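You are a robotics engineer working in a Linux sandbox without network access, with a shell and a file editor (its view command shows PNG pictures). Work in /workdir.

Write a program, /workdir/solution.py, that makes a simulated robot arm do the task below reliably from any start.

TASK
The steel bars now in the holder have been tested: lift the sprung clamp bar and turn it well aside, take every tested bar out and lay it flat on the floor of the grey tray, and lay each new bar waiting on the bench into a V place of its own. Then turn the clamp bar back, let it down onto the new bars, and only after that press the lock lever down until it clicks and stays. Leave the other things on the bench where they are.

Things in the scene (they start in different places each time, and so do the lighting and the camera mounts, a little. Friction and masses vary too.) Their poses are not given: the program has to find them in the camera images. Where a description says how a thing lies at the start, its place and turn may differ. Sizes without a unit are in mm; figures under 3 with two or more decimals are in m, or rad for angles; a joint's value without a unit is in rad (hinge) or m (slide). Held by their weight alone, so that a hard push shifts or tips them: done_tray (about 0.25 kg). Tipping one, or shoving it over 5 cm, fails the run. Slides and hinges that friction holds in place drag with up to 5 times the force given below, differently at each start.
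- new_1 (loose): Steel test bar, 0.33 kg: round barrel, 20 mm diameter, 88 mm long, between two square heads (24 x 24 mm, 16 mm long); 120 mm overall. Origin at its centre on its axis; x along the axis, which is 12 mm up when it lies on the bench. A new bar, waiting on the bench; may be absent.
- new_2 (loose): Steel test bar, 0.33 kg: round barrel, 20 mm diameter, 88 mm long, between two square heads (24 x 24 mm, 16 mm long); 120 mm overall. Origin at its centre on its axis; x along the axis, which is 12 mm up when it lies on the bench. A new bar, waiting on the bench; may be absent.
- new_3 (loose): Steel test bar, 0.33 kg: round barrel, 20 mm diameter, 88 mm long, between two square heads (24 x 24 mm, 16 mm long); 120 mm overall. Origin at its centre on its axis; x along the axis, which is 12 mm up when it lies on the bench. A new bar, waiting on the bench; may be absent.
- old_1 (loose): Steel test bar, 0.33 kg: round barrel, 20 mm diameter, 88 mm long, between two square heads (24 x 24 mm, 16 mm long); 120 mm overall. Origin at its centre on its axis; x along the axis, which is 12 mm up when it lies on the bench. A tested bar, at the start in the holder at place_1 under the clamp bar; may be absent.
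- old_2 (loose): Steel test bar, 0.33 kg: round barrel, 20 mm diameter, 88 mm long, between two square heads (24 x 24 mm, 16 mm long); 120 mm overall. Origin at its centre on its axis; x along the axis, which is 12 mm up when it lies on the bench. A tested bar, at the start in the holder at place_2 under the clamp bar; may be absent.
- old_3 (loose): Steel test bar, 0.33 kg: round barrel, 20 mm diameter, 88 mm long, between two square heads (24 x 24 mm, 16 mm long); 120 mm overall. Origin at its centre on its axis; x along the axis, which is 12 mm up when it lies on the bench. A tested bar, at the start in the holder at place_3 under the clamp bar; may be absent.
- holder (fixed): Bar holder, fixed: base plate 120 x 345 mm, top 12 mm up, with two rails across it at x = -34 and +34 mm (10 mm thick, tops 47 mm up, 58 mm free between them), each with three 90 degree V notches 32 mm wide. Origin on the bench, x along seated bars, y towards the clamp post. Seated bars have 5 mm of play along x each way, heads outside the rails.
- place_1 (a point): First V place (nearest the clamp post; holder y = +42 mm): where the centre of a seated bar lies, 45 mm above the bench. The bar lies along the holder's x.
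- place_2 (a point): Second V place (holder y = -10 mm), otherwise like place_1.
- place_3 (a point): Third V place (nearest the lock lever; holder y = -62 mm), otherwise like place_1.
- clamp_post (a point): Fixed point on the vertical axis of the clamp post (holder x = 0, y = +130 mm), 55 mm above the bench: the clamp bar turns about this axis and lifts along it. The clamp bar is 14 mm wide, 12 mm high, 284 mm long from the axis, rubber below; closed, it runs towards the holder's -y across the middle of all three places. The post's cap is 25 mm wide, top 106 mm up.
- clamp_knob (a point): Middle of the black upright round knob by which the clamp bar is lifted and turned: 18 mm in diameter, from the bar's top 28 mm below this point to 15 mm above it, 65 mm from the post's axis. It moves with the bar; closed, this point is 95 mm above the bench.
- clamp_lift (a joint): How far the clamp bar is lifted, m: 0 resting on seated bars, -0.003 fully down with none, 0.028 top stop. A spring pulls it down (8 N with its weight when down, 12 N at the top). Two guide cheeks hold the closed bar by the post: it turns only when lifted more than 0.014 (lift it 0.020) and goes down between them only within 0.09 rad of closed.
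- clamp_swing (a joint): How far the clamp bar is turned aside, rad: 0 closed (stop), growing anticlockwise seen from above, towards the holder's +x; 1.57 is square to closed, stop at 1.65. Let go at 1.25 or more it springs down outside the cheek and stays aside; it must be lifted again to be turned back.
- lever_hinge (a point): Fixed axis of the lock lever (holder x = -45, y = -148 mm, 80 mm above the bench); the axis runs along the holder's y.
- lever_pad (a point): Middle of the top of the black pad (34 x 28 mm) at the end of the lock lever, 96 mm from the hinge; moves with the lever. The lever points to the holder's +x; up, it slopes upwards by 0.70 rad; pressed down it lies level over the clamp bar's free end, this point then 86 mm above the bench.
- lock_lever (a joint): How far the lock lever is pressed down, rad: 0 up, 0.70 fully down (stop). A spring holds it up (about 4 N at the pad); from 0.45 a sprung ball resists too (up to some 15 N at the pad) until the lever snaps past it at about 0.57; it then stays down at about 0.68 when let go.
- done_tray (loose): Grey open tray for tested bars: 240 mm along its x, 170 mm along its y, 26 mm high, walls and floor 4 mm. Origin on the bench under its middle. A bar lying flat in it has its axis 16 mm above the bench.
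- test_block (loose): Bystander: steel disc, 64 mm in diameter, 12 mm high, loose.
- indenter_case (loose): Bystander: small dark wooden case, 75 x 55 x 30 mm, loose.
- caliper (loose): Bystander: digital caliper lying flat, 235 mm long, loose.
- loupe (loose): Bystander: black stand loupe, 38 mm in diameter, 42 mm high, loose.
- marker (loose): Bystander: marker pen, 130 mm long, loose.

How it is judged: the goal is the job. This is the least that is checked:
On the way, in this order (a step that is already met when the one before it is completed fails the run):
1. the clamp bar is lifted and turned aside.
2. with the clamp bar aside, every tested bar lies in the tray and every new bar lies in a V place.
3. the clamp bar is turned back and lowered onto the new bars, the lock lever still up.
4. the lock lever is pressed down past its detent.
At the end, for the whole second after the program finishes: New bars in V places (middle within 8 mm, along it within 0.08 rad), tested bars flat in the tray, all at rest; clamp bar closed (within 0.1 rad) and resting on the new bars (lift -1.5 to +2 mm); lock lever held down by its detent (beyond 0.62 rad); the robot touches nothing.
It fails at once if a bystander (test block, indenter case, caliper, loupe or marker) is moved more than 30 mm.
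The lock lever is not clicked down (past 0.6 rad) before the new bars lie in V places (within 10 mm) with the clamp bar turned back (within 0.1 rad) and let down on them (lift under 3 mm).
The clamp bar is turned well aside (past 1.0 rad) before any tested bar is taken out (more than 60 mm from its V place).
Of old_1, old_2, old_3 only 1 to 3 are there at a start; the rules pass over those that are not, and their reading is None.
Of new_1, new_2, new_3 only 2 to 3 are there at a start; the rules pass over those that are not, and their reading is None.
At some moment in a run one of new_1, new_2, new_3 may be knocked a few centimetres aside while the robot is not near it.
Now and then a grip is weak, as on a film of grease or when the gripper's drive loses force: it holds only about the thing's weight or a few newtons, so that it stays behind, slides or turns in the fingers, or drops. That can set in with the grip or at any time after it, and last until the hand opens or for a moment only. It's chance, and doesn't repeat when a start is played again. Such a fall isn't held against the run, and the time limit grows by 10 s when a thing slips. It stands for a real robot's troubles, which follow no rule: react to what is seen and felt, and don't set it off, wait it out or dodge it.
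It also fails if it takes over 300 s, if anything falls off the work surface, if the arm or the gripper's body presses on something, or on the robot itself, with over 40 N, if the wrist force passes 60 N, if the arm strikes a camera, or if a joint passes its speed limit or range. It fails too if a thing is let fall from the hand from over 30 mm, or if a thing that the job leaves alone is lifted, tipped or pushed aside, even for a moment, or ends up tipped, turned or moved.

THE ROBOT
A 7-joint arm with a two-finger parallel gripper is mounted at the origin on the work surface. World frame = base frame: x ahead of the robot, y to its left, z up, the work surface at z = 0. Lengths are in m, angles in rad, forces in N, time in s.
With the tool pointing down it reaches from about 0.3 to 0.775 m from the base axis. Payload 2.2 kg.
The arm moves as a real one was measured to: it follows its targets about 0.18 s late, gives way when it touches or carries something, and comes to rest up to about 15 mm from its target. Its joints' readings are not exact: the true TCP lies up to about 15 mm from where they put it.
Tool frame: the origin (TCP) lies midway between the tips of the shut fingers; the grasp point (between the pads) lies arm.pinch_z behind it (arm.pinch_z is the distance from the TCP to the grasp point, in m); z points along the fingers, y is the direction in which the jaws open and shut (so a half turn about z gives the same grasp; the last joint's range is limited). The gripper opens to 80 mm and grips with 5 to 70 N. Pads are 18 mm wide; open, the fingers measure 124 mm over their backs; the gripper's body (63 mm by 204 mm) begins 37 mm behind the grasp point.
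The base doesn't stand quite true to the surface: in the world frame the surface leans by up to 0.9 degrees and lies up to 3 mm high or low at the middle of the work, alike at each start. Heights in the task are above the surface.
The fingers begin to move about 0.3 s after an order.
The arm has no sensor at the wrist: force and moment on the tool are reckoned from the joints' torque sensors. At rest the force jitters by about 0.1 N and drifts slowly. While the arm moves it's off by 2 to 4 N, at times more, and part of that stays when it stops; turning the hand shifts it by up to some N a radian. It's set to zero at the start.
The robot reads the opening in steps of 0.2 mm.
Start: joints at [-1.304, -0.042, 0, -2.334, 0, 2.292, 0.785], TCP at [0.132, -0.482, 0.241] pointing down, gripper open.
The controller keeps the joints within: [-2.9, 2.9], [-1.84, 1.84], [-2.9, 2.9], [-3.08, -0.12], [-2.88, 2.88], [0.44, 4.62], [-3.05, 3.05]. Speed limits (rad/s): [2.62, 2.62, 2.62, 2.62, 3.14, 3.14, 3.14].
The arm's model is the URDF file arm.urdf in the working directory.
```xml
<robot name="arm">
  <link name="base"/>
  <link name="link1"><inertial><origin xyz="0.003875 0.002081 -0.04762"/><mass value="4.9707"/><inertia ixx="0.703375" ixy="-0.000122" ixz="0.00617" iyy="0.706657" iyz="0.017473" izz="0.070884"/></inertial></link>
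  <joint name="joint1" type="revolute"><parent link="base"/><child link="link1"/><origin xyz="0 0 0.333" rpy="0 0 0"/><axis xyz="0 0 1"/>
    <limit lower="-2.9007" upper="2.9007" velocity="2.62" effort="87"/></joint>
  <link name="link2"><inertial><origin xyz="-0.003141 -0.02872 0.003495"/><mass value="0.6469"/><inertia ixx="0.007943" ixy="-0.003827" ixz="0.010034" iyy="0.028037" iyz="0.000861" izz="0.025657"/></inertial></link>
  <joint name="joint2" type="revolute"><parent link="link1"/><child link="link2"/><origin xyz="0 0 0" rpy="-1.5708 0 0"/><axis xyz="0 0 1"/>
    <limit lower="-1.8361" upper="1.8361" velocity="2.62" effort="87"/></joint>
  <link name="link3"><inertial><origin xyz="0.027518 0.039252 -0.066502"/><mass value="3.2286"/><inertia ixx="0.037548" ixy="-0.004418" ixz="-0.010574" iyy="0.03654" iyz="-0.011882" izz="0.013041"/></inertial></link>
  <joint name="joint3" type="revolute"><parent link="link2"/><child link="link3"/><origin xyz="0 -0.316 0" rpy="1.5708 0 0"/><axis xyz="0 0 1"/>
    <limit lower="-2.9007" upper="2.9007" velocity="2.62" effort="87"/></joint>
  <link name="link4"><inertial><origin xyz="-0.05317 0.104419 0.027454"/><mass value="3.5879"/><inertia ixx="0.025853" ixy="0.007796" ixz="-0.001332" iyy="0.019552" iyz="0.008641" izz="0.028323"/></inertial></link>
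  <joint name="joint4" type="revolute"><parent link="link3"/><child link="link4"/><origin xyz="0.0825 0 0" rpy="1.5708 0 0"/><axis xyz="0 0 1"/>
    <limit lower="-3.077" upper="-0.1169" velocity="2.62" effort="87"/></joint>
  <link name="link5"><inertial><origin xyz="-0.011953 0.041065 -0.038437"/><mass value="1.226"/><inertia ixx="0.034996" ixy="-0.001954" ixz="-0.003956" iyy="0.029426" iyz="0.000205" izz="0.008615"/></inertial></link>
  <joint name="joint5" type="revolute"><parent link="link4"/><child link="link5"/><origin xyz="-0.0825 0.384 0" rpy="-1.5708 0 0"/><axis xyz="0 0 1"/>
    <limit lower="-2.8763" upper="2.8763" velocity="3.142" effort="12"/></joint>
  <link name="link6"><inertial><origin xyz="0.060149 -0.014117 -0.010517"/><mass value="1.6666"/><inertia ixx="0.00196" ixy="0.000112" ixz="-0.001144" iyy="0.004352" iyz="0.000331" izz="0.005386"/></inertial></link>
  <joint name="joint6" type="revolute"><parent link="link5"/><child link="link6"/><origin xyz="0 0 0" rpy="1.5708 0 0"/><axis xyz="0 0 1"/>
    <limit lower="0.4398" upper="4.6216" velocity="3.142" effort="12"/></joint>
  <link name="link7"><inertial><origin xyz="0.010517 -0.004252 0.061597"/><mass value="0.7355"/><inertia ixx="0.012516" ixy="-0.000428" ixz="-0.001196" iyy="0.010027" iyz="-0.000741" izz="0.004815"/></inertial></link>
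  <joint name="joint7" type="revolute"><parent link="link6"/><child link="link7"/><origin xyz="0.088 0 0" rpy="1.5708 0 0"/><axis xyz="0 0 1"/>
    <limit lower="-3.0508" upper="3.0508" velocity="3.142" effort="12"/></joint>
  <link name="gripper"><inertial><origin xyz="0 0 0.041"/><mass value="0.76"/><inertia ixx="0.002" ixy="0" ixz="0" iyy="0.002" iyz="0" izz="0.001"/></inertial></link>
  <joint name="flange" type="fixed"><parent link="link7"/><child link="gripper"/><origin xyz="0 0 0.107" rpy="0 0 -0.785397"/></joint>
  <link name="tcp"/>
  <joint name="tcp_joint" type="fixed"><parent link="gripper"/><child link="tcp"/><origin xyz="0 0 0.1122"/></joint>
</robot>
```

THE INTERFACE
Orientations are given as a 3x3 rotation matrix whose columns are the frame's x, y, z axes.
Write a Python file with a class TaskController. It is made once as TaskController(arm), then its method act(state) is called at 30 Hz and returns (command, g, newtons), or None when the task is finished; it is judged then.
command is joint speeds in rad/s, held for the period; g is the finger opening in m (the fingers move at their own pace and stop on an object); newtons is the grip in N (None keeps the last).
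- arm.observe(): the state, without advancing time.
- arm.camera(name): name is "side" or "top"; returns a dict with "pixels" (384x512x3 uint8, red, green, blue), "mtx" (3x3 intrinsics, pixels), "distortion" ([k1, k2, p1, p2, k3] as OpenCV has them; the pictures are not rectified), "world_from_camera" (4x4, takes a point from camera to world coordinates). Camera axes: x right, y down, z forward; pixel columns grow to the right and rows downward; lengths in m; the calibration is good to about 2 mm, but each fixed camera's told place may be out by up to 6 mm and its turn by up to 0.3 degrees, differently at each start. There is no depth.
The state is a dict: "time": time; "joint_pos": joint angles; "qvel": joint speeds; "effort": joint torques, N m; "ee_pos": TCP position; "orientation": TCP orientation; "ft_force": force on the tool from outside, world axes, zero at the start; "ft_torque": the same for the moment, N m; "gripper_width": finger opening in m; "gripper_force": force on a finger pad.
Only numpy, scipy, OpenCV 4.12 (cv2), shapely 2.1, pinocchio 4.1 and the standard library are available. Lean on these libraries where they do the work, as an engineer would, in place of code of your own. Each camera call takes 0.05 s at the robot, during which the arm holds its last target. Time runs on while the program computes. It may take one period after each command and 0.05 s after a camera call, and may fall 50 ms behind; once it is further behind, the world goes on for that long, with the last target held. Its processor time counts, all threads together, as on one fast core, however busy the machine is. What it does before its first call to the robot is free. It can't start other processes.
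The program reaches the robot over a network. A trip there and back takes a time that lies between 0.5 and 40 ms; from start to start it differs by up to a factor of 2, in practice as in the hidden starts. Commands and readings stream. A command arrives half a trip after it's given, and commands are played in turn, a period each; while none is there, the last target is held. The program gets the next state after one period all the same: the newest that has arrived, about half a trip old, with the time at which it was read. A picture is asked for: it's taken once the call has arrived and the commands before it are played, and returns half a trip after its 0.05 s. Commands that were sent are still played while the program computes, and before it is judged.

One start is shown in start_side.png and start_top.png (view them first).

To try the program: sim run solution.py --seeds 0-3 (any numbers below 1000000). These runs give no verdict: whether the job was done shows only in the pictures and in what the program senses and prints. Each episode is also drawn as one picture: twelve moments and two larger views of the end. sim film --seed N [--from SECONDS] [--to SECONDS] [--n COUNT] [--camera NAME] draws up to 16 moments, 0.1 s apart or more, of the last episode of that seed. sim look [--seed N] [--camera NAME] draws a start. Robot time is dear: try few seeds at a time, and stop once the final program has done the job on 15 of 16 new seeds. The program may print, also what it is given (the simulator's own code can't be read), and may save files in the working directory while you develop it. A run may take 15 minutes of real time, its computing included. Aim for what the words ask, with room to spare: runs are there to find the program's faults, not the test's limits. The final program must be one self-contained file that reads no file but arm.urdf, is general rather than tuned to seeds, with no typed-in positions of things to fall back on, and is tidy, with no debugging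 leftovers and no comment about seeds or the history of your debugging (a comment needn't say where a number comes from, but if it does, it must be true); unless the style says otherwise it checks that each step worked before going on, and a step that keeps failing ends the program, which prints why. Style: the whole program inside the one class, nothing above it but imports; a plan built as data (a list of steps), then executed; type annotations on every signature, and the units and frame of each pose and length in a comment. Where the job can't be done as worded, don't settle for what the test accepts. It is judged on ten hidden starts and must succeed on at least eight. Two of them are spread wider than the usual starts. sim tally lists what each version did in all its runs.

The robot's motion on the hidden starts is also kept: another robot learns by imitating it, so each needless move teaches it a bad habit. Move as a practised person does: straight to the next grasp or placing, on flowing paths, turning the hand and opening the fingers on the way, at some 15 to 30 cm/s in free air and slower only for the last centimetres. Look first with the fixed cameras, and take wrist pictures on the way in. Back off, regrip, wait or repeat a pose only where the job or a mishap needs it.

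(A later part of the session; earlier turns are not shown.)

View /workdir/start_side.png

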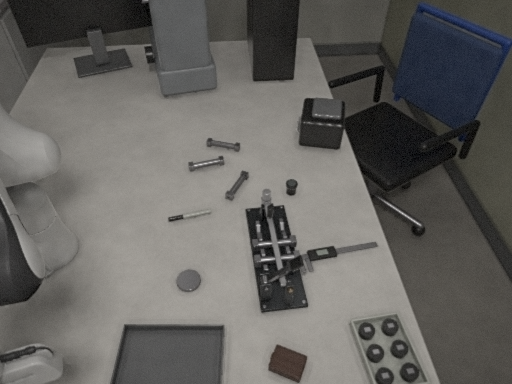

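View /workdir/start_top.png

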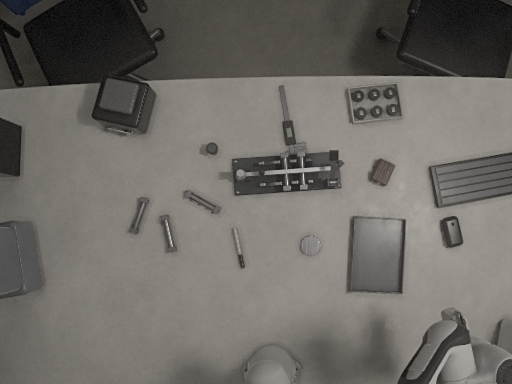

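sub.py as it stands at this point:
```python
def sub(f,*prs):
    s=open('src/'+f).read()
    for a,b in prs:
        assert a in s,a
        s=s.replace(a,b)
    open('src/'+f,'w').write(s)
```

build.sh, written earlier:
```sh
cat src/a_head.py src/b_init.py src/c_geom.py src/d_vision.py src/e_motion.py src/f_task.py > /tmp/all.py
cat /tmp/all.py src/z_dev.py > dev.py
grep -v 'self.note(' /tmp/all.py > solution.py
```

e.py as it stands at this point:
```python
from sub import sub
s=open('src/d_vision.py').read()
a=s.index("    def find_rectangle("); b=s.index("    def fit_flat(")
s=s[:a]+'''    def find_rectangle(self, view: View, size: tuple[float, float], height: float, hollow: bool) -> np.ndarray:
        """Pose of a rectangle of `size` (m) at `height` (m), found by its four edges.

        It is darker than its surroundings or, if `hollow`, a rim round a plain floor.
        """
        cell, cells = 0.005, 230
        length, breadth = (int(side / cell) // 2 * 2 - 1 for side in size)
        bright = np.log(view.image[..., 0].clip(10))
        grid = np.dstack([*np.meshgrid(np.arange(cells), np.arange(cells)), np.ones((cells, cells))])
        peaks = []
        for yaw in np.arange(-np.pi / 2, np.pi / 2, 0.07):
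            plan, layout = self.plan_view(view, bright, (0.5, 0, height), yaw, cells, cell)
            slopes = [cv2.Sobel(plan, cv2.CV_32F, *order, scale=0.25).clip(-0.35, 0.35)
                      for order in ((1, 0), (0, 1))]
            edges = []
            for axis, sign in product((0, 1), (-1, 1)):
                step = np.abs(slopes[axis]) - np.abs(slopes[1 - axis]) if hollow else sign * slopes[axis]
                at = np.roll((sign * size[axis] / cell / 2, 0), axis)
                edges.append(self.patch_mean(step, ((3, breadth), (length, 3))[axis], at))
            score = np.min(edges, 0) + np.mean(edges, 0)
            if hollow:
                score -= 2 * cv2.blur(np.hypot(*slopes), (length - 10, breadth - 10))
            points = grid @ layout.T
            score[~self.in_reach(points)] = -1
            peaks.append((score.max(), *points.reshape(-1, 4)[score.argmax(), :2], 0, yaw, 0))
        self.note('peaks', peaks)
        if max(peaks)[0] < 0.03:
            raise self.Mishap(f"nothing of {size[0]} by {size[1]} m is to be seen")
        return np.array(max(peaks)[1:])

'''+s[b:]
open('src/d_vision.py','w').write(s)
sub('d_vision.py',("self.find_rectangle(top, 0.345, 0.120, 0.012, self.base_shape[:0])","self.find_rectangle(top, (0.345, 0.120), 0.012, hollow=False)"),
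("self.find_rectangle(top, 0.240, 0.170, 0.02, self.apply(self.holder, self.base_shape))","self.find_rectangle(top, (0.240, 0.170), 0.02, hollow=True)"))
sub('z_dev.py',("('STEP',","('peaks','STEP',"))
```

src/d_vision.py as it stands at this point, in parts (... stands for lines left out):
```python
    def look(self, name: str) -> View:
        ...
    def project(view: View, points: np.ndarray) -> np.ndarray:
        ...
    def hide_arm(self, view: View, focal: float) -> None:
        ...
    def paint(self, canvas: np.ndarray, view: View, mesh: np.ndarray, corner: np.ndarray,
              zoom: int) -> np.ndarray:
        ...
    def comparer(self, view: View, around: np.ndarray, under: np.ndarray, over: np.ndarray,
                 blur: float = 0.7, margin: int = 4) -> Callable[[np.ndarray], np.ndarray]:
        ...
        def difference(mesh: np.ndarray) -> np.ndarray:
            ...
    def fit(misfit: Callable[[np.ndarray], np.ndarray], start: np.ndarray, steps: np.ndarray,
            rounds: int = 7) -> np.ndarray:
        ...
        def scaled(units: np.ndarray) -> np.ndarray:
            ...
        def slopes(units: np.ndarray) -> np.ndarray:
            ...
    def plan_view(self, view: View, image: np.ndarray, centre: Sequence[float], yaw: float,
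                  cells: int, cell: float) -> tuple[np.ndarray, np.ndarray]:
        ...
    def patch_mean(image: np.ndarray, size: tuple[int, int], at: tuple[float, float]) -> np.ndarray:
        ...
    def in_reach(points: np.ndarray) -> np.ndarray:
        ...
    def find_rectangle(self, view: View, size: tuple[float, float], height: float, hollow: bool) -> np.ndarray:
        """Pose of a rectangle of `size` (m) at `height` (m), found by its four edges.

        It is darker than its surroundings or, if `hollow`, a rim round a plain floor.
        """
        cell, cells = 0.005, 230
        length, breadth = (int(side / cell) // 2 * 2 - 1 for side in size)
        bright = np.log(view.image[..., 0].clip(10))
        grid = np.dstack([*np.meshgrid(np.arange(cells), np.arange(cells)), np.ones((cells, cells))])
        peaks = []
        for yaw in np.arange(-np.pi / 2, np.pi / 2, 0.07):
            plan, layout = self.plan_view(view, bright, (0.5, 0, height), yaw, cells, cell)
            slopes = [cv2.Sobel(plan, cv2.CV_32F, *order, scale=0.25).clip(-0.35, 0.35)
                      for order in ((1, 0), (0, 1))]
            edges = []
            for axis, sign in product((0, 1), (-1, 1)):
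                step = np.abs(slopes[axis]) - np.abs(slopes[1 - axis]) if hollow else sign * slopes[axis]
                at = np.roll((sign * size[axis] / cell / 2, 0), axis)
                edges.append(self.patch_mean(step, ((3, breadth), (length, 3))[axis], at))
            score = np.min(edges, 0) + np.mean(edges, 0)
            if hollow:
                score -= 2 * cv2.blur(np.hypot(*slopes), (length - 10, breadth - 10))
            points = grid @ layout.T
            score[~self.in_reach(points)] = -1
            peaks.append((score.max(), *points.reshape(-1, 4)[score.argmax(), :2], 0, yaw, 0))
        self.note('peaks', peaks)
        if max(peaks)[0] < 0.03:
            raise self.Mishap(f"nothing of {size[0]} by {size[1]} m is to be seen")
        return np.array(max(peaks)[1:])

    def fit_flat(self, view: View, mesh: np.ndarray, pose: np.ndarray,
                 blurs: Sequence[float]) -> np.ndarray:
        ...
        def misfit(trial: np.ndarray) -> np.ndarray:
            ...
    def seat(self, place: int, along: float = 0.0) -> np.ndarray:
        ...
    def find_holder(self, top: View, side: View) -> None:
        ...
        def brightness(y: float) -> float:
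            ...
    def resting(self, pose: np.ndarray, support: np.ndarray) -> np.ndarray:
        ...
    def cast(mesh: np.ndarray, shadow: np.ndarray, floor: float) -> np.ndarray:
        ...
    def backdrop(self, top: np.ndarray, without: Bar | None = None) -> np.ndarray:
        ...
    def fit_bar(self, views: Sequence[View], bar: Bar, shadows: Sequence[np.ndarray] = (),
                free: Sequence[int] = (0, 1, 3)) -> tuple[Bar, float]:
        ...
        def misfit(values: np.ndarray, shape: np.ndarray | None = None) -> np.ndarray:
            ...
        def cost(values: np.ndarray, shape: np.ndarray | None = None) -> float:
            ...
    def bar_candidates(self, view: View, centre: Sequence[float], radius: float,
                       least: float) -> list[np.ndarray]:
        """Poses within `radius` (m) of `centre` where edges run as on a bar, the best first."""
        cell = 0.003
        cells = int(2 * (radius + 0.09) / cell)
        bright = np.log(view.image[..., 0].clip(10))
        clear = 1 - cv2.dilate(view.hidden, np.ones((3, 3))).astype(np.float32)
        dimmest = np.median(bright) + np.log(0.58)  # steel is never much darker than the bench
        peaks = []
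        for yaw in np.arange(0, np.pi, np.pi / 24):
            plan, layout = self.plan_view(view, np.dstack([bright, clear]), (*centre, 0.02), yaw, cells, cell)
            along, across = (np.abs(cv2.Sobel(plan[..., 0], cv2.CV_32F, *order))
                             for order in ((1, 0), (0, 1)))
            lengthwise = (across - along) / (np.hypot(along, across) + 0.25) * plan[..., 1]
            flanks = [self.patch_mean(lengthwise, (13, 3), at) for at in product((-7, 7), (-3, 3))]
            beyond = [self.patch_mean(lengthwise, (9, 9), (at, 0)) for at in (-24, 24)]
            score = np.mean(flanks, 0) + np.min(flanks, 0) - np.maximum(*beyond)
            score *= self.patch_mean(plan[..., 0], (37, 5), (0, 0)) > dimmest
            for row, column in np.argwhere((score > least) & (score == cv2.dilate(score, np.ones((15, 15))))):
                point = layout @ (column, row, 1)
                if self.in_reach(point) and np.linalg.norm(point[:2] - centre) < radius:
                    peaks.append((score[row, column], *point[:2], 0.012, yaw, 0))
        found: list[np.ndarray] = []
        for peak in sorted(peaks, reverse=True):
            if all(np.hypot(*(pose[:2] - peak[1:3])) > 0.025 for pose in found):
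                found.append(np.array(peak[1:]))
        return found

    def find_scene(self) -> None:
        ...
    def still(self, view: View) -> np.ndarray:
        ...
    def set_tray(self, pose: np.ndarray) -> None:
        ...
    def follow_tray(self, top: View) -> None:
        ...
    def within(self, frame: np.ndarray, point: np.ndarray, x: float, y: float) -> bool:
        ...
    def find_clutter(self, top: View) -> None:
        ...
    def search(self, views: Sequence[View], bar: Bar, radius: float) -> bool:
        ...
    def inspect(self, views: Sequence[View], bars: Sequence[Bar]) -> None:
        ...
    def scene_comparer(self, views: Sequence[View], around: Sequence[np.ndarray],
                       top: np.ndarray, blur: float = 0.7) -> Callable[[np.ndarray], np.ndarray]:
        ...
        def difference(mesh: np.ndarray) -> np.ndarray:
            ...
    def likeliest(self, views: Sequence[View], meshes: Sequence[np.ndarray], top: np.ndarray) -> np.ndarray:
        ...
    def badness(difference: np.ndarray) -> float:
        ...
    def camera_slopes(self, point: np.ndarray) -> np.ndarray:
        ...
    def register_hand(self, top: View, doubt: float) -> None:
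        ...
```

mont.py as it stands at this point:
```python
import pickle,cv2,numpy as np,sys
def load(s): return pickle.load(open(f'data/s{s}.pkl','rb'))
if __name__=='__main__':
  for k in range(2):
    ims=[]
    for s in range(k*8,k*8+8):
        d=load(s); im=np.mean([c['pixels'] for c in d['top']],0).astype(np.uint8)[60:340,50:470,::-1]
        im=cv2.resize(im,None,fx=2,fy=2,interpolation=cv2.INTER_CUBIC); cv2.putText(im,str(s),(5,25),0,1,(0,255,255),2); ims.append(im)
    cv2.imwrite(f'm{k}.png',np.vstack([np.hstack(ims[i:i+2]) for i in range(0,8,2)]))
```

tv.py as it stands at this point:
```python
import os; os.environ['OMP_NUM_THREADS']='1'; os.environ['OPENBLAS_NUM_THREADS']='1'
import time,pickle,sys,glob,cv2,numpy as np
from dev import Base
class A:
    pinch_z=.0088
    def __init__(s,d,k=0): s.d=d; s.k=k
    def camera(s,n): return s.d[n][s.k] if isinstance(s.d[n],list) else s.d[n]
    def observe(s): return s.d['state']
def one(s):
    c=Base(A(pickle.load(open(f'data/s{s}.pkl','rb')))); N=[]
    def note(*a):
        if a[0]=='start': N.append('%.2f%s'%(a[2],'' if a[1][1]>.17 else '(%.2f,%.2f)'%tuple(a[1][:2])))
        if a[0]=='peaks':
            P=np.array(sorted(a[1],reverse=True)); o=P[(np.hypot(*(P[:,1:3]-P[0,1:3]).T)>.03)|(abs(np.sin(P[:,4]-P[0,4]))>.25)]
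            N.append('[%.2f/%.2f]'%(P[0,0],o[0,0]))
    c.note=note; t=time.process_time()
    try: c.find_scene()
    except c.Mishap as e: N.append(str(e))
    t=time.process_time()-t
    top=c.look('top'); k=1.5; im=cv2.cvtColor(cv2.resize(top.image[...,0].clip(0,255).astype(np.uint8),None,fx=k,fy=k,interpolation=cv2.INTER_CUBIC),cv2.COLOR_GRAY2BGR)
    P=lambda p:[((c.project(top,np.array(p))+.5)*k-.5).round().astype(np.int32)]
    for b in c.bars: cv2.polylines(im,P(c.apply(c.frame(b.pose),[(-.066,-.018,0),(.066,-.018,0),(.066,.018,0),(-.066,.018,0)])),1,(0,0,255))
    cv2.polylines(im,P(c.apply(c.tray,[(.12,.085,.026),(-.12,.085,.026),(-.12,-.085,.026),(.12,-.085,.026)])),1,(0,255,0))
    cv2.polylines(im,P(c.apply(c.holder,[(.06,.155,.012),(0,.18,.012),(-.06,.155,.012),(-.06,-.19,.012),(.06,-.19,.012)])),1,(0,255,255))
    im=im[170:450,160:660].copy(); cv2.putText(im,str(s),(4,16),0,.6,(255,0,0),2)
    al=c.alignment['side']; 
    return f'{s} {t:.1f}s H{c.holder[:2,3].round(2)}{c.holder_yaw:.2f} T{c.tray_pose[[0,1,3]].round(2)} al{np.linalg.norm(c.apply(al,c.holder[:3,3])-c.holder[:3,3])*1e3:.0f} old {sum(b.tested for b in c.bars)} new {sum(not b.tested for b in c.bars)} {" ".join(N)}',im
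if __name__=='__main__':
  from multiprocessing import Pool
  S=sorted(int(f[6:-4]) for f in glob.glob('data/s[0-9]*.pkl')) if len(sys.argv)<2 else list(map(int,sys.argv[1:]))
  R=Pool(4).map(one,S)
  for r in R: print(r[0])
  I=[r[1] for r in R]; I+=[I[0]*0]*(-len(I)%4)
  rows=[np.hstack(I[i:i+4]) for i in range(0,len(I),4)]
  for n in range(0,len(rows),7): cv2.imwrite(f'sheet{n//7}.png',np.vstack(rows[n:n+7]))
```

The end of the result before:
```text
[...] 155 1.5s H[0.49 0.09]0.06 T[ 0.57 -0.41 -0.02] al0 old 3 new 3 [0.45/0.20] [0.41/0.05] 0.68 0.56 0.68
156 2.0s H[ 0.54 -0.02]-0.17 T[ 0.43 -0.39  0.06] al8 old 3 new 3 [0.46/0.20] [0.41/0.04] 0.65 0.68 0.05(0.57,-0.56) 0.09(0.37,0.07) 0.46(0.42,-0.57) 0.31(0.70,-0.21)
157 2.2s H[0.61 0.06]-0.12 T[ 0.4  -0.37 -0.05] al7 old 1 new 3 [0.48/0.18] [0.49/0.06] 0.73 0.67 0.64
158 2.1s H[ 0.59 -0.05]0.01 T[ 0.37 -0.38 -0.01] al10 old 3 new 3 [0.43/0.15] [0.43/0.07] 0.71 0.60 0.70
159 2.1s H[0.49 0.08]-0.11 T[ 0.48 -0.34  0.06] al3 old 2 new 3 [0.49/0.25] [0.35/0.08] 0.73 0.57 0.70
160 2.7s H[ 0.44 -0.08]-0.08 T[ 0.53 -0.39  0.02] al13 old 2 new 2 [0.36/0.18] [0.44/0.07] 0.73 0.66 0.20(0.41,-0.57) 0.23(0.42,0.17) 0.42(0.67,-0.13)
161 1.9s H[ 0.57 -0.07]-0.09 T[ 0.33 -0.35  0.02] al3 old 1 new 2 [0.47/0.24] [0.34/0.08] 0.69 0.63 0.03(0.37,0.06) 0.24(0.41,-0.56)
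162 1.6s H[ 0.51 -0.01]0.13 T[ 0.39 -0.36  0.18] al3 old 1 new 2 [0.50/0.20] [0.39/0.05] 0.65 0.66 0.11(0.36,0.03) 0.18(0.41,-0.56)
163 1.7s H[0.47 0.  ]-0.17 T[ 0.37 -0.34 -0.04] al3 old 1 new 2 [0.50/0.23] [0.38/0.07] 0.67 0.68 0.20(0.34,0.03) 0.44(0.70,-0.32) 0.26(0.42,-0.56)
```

```bash
cd /workdir && python tv.py 111 112 118 132 156 129 154 135 110 163 160 149 | cut -c1-220
```

View /workdir/sheet0.png

```text
111 2.5s H[ 0.48 -0.01]0.06 T[ 0.44 -0.38 -0.12] al8 old 2 new 3 [0.50/0.21] [0.36/0.07] 0.64 0.69 0.39(0.42,-0.57) -0.02(0.76,-0.06) 0.18(0.34,0.06) 0.46(0.68,-0.25)
112 1.8s H[0.5  0.13]-0.19 T[ 0.31 -0.39 -0.17] al12 old 3 new 3 [0.46/0.22] [0.31/0.07] 0.70 0.74 0.49(0.77,0.05) 0.42(0.41,-0.56)
118 2.3s H[ 0.53 -0.02]0.04 T[ 0.37 -0.32 -0.12] al10 old 2 new 3 [0.47/0.22] [0.37/0.08] 0.64 0.61 -0.01(0.79,0.01) 0.14(0.36,0.09) 0.47(0.71,-0.26) 0.17(0.41,-0.56)
132 2.1s H[0.63 0.13]0.15 T[ 0.47 -0.38 -0.03] al11 old 1 new 3 [0.37/0.22] [0.46/0.04] 0.68 0.66 0.11(0.36,0.03) 0.45(0.69,-0.32) 0.24(0.42,-0.56)
156 2.0s H[ 0.54 -0.02]-0.17 T[ 0.43 -0.39  0.06] al8 old 3 new 3 [0.46/0.20] [0.41/0.04] 0.65 0.68 0.05(0.57,-0.56) 0.09(0.37,0.07) 0.46(0.42,-0.57) 0.31(0.70,-0.21)
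129 2.1s H[ 0.62 -0.25]-3.00 T[ 0.34 -0.26 -0.14] al3 old 1 new 2 [0.29/0.29] [0.36/0.04] 0.50 0.50 0.40 0.13(0.45,-0.03) 0.30(0.41,-0.57)
154 2.7s H[0.51 0.02]0.17 T[ 0.47 -0.29  0.19] al18 old 2 new 2 [0.47/0.20] [0.35/0.13] 0.58 0.42 0.31(0.76,-0.01) 0.28(0.35,0.04) 0.10(0.55,-0.53) 0.28(0.41,-0.56) 0.39(0.65,-0.17)
135 2.5s H[ 0.6  -0.09]-0.17 T[ 0.58 -0.41 -0.08] al11 old 3 new 3 [0.43/0.19] [0.39/0.05] 0.63 0.64 0.49 0.07(0.38,0.10) 0.46(0.41,-0.57)
110 2.1s H[ 0.46 -0.1 ]0.01 T[ 0.35 -0.41  0.07] al9 old 2 new 3 [0.41/0.19] [0.40/0.09] 0.61 0.59 0.50 0.25(0.37,0.09) -0.05(0.56,-0.55) 0.37(0.41,-0.56)
163 2.2s H[0.47 0.  ]-0.17 T[ 0.37 -0.34 -0.04] al3 old 1 new 2 [0.50/0.23] [0.38/0.07] 0.67 0.68 0.20(0.34,0.03) 0.44(0.70,-0.32) 0.26(0.42,-0.56)
160 1.9s H[ 0.44 -0.08]-0.08 T[ 0.53 -0.39  0.02] al13 old 2 new 2 [0.36/0.18] [0.44/0.07] 0.73 0.66 0.20(0.41,-0.57) 0.23(0.42,0.17) 0.42(0.67,-0.13)
149 1.8s H[ 0.46 -0.05]0.10 T[ 0.54 -0.4   0.1 ] al6 old 1 new 2 [0.48/0.22] [0.38/0.06] 0.70 0.69 -0.10(0.56,-0.55) 0.41(0.79,-0.04) 0.31(0.41,-0.56)
```

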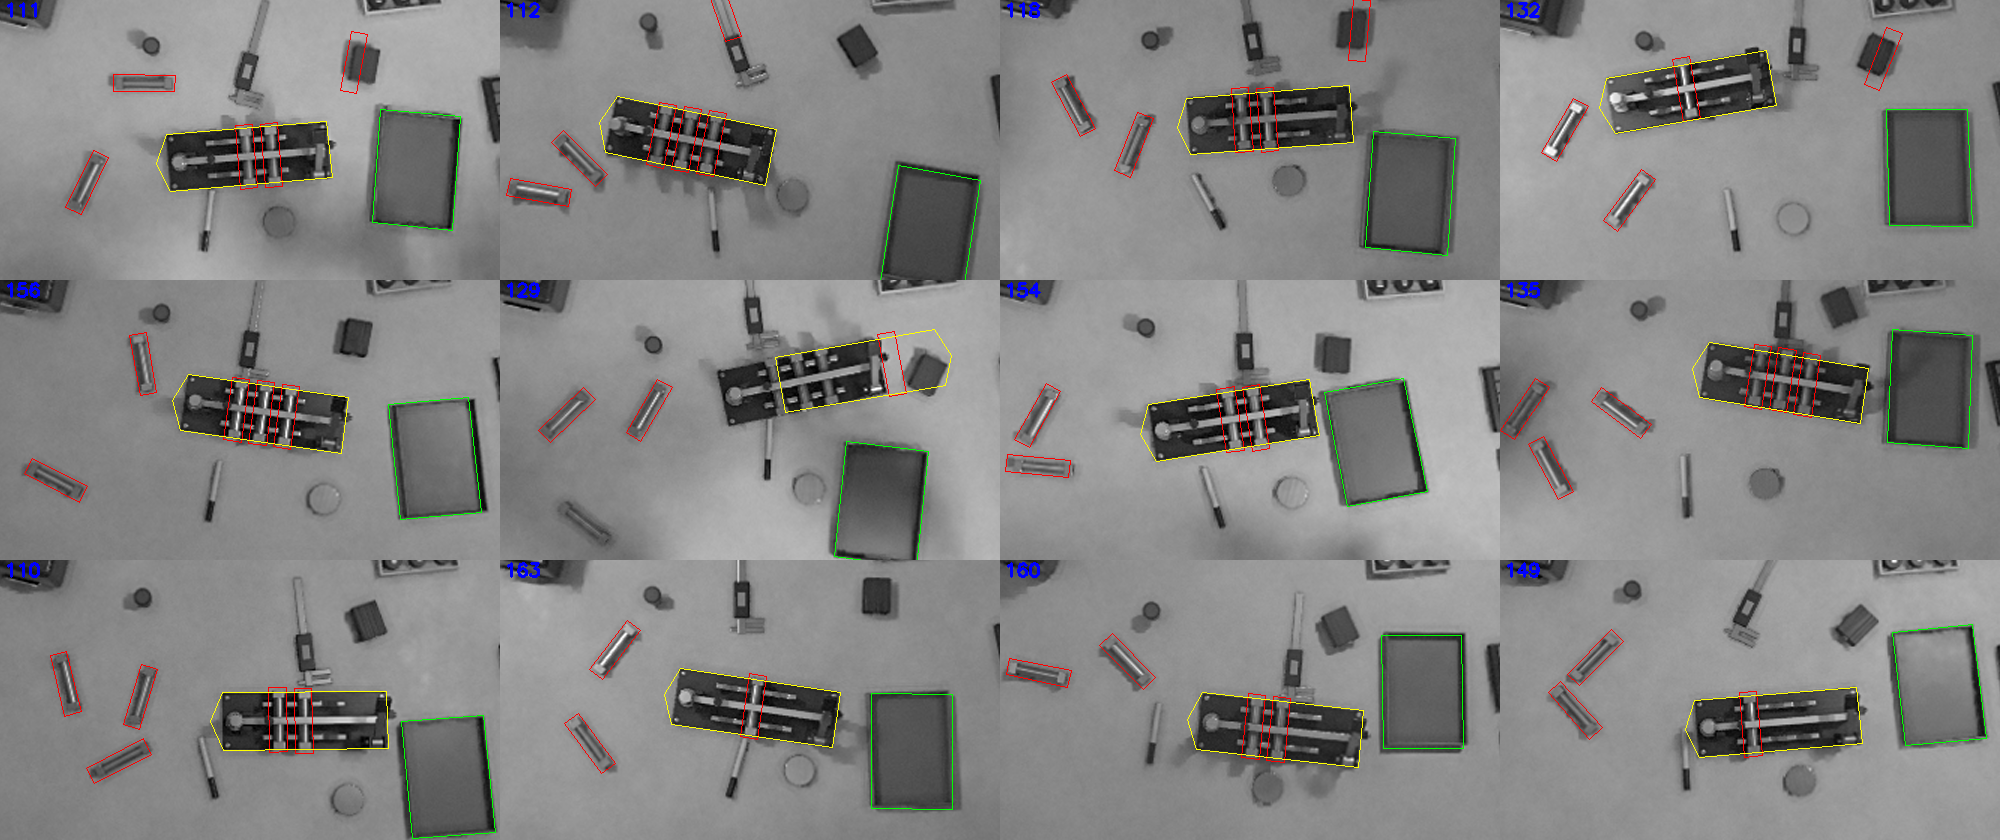

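```bash
cd /workdir && python - <<'E'
from sub import sub
sub('d_vision.py',("""            if hollow:
                score -= 2 * cv2.blur(np.hypot(*slopes), (length - 10, breadth - 10))
""","""            inside = 2 * np.hypot(*slopes) if hollow else 0.6 * (plan - usual).clip(-0.6, 0)
            score -= cv2.blur(inside, (length - 8, breadth - 8))
"""),("        bright = np.log(view.image[..., 0].clip(10))\n        grid","        bright = np.log(view.image[..., 0].clip(10))\n        usual = np.median(bright)\n        grid"))
E
sh build.sh; cat > ft.py <<'E'
from tv import *
def one(s):
    c=Base(A(pickle.load(open(f'data/s{s}.pkl','rb')))); c.note=lambda *a:None
    R=[]; orig=c.fit_bar
    def fb(views,bar,shadows=(),free=(0,1,3)):
        b,r=orig(views,bar,shadows,free)
        if len(views)==2 and not np.isnan(r):
            over=c.apply(c.holder,c.holder_top(0,.7)); under=c.backdrop(over)
            F=[]
            for v in views:
                cmp=c.comparer(v,c.bar_mesh(b.pose),under,over)
                def cost(sh):
                    m=c.bar_mesh(b.pose,v.eye) if sh is None else c.apply(c.frame(b.pose),sh)
                    d=cmp(np.vstack([c.cast(m,b.shadow,0),m])); return c.badness(d),len(d)
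                S=c.bar_shape; full,n=cost(None)
                F+=[full/max(n,1)*10]+[(x-full)/(x+25) for x in (cost(S[:0])[0],cost(S[:12]*(2.5,1,1,1))[0],cost(S[:12])[0],min(cost(S[:18])[0],cost(np.vstack([S[:12],S[18:]]))[0]))]
            v=views[0]; Y=v.image[...,0]
            def smp(P): 
                u=c.project(v,c.apply(c.frame(b.pose),P)).astype(np.float32); return cv2.remap(Y,u[None],None,cv2.INTER_LINEAR)[0]
            u=c.project(v,b.pose[:3]).astype(int); bench=np.median(Y[max(u[1]-30,0):u[1]+30,u[0]-30:u[0]+30])
            xs=np.linspace(-.035,.035,15)
            F+=[np.mean([smp([(x,y,.009) for x in xs]) for y in(-.004,0,.004)])/bench, min(np.median(smp([(x,y,-.012) for x in xs])) for y in(-.024,.024))/bench,
                min(np.mean(smp([(x,y,-.012) for y in(-.006,0,.006)])) for x in(-.076,.076))/bench, np.linalg.norm(b.shadow-c.light)]
            R.append([s,*b.pose[:2],r,*F])
        return b,r
    c.fit_bar=fb; c.find_scene(); return R
if __name__=='__main__':
    from multiprocessing import Pool
    S=sorted(int(f[6:-4]) for f in glob.glob('data/s[0-9]*.pkl'))
    R=np.array(sum(Pool(4).map(one,S),[])); np.save('ft.npy',R)
    np.set_printoptions(suppress=True,linewidth=200,precision=2)
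    T=(R[:,2]>.17)&(R[:,3]>.3)
    print('s x y r | top: res none long barrel onehead | side | body flank end shadow')
    print(np.percentile(R[T],[0,2,10,50,90,98,100],axis=0)); print(R[T&(R[:,3]<.56)]); print(R[~T&(R[:,3]>.3)])
E
python ft.py
```

```text
s x y r | top: res none long barrel onehead | side | body flank end shadow
[[  0.     0.27   0.17   0.42   0.2    0.65   0.36   0.29   0.12   0.28   0.62   0.39   0.19  -0.35   0.54   0.64   0.67   0.  ]
 [  1.18   0.31   0.19   0.52   0.27   0.68   0.47   0.37   0.16   0.31   0.65   0.48   0.4    0.13   0.63   0.71   0.68   0.01]
 [  8.9    0.36   0.23   0.59   0.32   0.73   0.58   0.48   0.25   0.36   0.71   0.55   0.49   0.27   0.68   0.85   0.75   0.02]
 [123.     0.49   0.33   0.67   0.51   0.8    0.66   0.6    0.4    0.57   0.78   0.66   0.65   0.45   0.83   0.94   0.94   0.07]
 [155.     0.61   0.42   0.72   0.82   0.84   0.73   0.7    0.52   0.96   0.84   0.73   0.75   0.58   1.02   0.97   0.98   0.18]
 [161.     0.65   0.45   0.74   0.99   0.87   0.76   0.75   0.58   1.28   0.86   0.76   0.77   0.62   1.08   0.98   0.98   0.25]
 [163.     0.67   0.47   0.76   1.08   0.9    0.79   0.79   0.68   1.42   0.87   0.79   0.8    0.66   1.14   1.     0.99   0.39]]
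[[  8.     0.5    0.3    0.55   0.28   0.79   0.59   0.59   0.41   0.54   0.67   0.49   0.48   0.31   0.87   0.9    0.93   0.03]
 [  8.     0.46   0.43   0.51   0.35   0.73   0.48   0.49   0.19   0.39   0.7    0.5    0.52   0.32   0.7    0.94   0.89   0.11]
 [101.     0.49   0.27   0.55   0.75   0.71   0.43   0.48   0.31   0.69   0.74   0.6    0.57   0.35   0.78   0.96   0.95   0.09]
 [110.     0.38   0.27   0.5    0.4    0.83   0.53   0.63   0.45   1.04   0.68   0.47   0.37   0.2    0.64   0.94   0.99   0.14]
 [128.     0.56   0.25   0.52   0.48   0.67   0.39   0.33   0.12   0.51   0.73   0.59   0.64   0.44   0.74   0.88   0.82   0.11]
 [129.     0.31   0.36   0.54   0.42   0.69   0.45   0.49   0.31   0.35   0.77   0.63   0.67   0.5    0.76   0.86   0.87   0.  ]
 [135.     0.54   0.45   0.49   0.4    0.69   0.47   0.48   0.27   0.69   0.69   0.49   0.52   0.31   0.84   0.94   0.93   0.14]
 [154.     0.41   0.41   0.42   0.65   0.7    0.36   0.43   0.16   0.75   0.64   0.5    0.19  -0.35   0.76   0.92   0.9    0.18]
 [155.     0.32   0.35   0.56   0.42   0.76   0.61   0.53   0.3    0.54   0.76   0.53   0.56   0.37   0.78   0.91   0.82   0.29]]
[[ 12.     0.41  -0.57   0.33   2.81   0.46   0.35   0.03  -0.03   0.     0.     0.     0.     0.     0.21   0.5    0.98   0.07]
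 [ 23.     0.45   0.06   0.34   1.38   0.34   0.34  -0.11  -0.48   1.35   0.3    0.27  -0.04  -0.4    0.94   0.99   0.46   0.59]
 [101.     0.79   0.02   0.31   1.02   0.61   0.51   0.55  -0.13   1.71   0.59   0.28   0.4    0.21   0.91   1.01   0.36   0.47]
 [101.     0.39   0.07   0.31   1.62   0.37   0.29  -0.01  -0.35   1.03   0.42   0.37   0.14  -0.46   0.85   0.99   0.52   0.72]
 [102.     0.43   0.06   0.31   1.27   0.32   0.27  -0.34  -0.37   1.06   0.33   0.28  -0.47  -0.42   0.97   0.96   0.6    1.12]
 [105.     0.42  -0.57   0.34   2.01   0.38   0.27   0.04  -0.01   0.     0.     0.     0.     0.     0.34   0.33   0.89   0.03]
 [107.     0.71  -0.28   0.33   1.76   0.54   0.49   0.28   0.15   2.15   0.21   0.2    0.15  -0.01   0.35   0.39   1.     1.32]
 [110.     0.41  -0.58   0.37   2.3    0.51   0.38  -0.02  -0.05   0.     0.     0.     0.     0.     0.2    0.52   0.97   0.13]
 [111.     0.42  -0.58   0.39   1.69   0.53   0.41   0.02   0.     0.     0.     0.     0.     0.     0.24   0.5    0.91   0.49]
 [111.     0.68  -0.26   0.46   2.02   0.49   0.45   0.32   0.22   2.76   0.39   0.31   0.16   0.01   0.39   0.42   1.     0.3 ]
 [112.     0.77   0.04   0.49   0.76   0.65   0.58   0.6    0.05   1.37   0.5    0.36   0.38   0.07   0.91   0.99   0.34   0.15]
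 [112.     0.42  -0.58   0.42   1.56   0.46   0.33   0.07  -0.01   0.     0.     0.     0.     0.     0.36   0.37   0.72   1.07]
 [118.     0.71  -0.24   0.47   1.42   0.52   0.46   0.31   0.17   1.57   0.52   0.45   0.25   0.15   0.42   0.42   1.     0.94]
 [122.     0.32   0.14   0.33   1.     0.39   0.35  -0.54  -0.8    1.42   0.44   0.29  -0.07  -0.36   1.01   0.99   0.48   0.48]
 [122.     0.41  -0.59   0.38   1.44   0.39   0.28   0.01  -0.04   0.     0.     0.     0.     0.     0.43   0.42   0.9    0.07]
 [129.     0.61  -0.36   0.3    2.62   0.4    0.35   0.2    0.07   2.61   0.25   0.19   0.14   0.03   0.43   0.46   0.99   0.17]
 [131.     0.71  -0.28   0.36   1.29   0.52   0.46   0.12   0.     1.55   0.5    0.39   0.17  -0.08   0.41   0.47   0.52   1.1 ]
 [132.     0.7   -0.3    0.45   1.87   0.5    0.44   0.32   0.2    1.63   0.48   0.4    0.19   0.09   0.34   0.4    0.99   1.17]
 [135.     0.41  -0.58   0.46   1.42   0.54   0.48  -0.09  -0.29   0.     0.     0.     0.     0.     0.48   0.3    1.     0.85]
 [149.     0.79  -0.05   0.39   0.98   0.63   0.54   0.58   0.09   1.54   0.43   0.19   0.31   0.04   0.84   0.98   0.34   0.25]
 [149.     0.41  -0.58   0.31   2.4    0.49   0.38  -0.02  -0.1    0.     0.     0.     0.     0.     0.23   0.44   1.     0.26]
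 [154.     0.76  -0.01   0.31   1.1    0.65   0.52   0.57   0.14   1.09   0.6    0.34   0.47   0.25   0.78   1.     0.3    0.54]
 [154.     0.65  -0.19   0.39   2.76   0.34   0.31   0.22   0.12   2.11   0.49   0.41  -0.49  -0.25   0.37   0.41   0.92   0.23]
 [156.     0.42  -0.59   0.46   2.47   0.54   0.45  -0.05  -0.09   0.     0.     0.     0.     0.     0.18   0.77   0.98   0.64]
 [156.     0.69  -0.22   0.31   2.18   0.43   0.39   0.27   0.14   2.97   0.36   0.33   0.21  -0.01   0.29   0.42   1.01   0.66]
 [160.     0.67  -0.13   0.42   0.66   0.66   0.6    0.62   0.12   1.54   0.38   0.21   0.28  -0.05   0.94   0.99   0.4    0.48]
 [163.     0.7   -0.3    0.44   1.88   0.49   0.43   0.3    0.19   1.77   0.56   0.47   0.28   0.16   0.36   0.39   0.95   0.99]]
```

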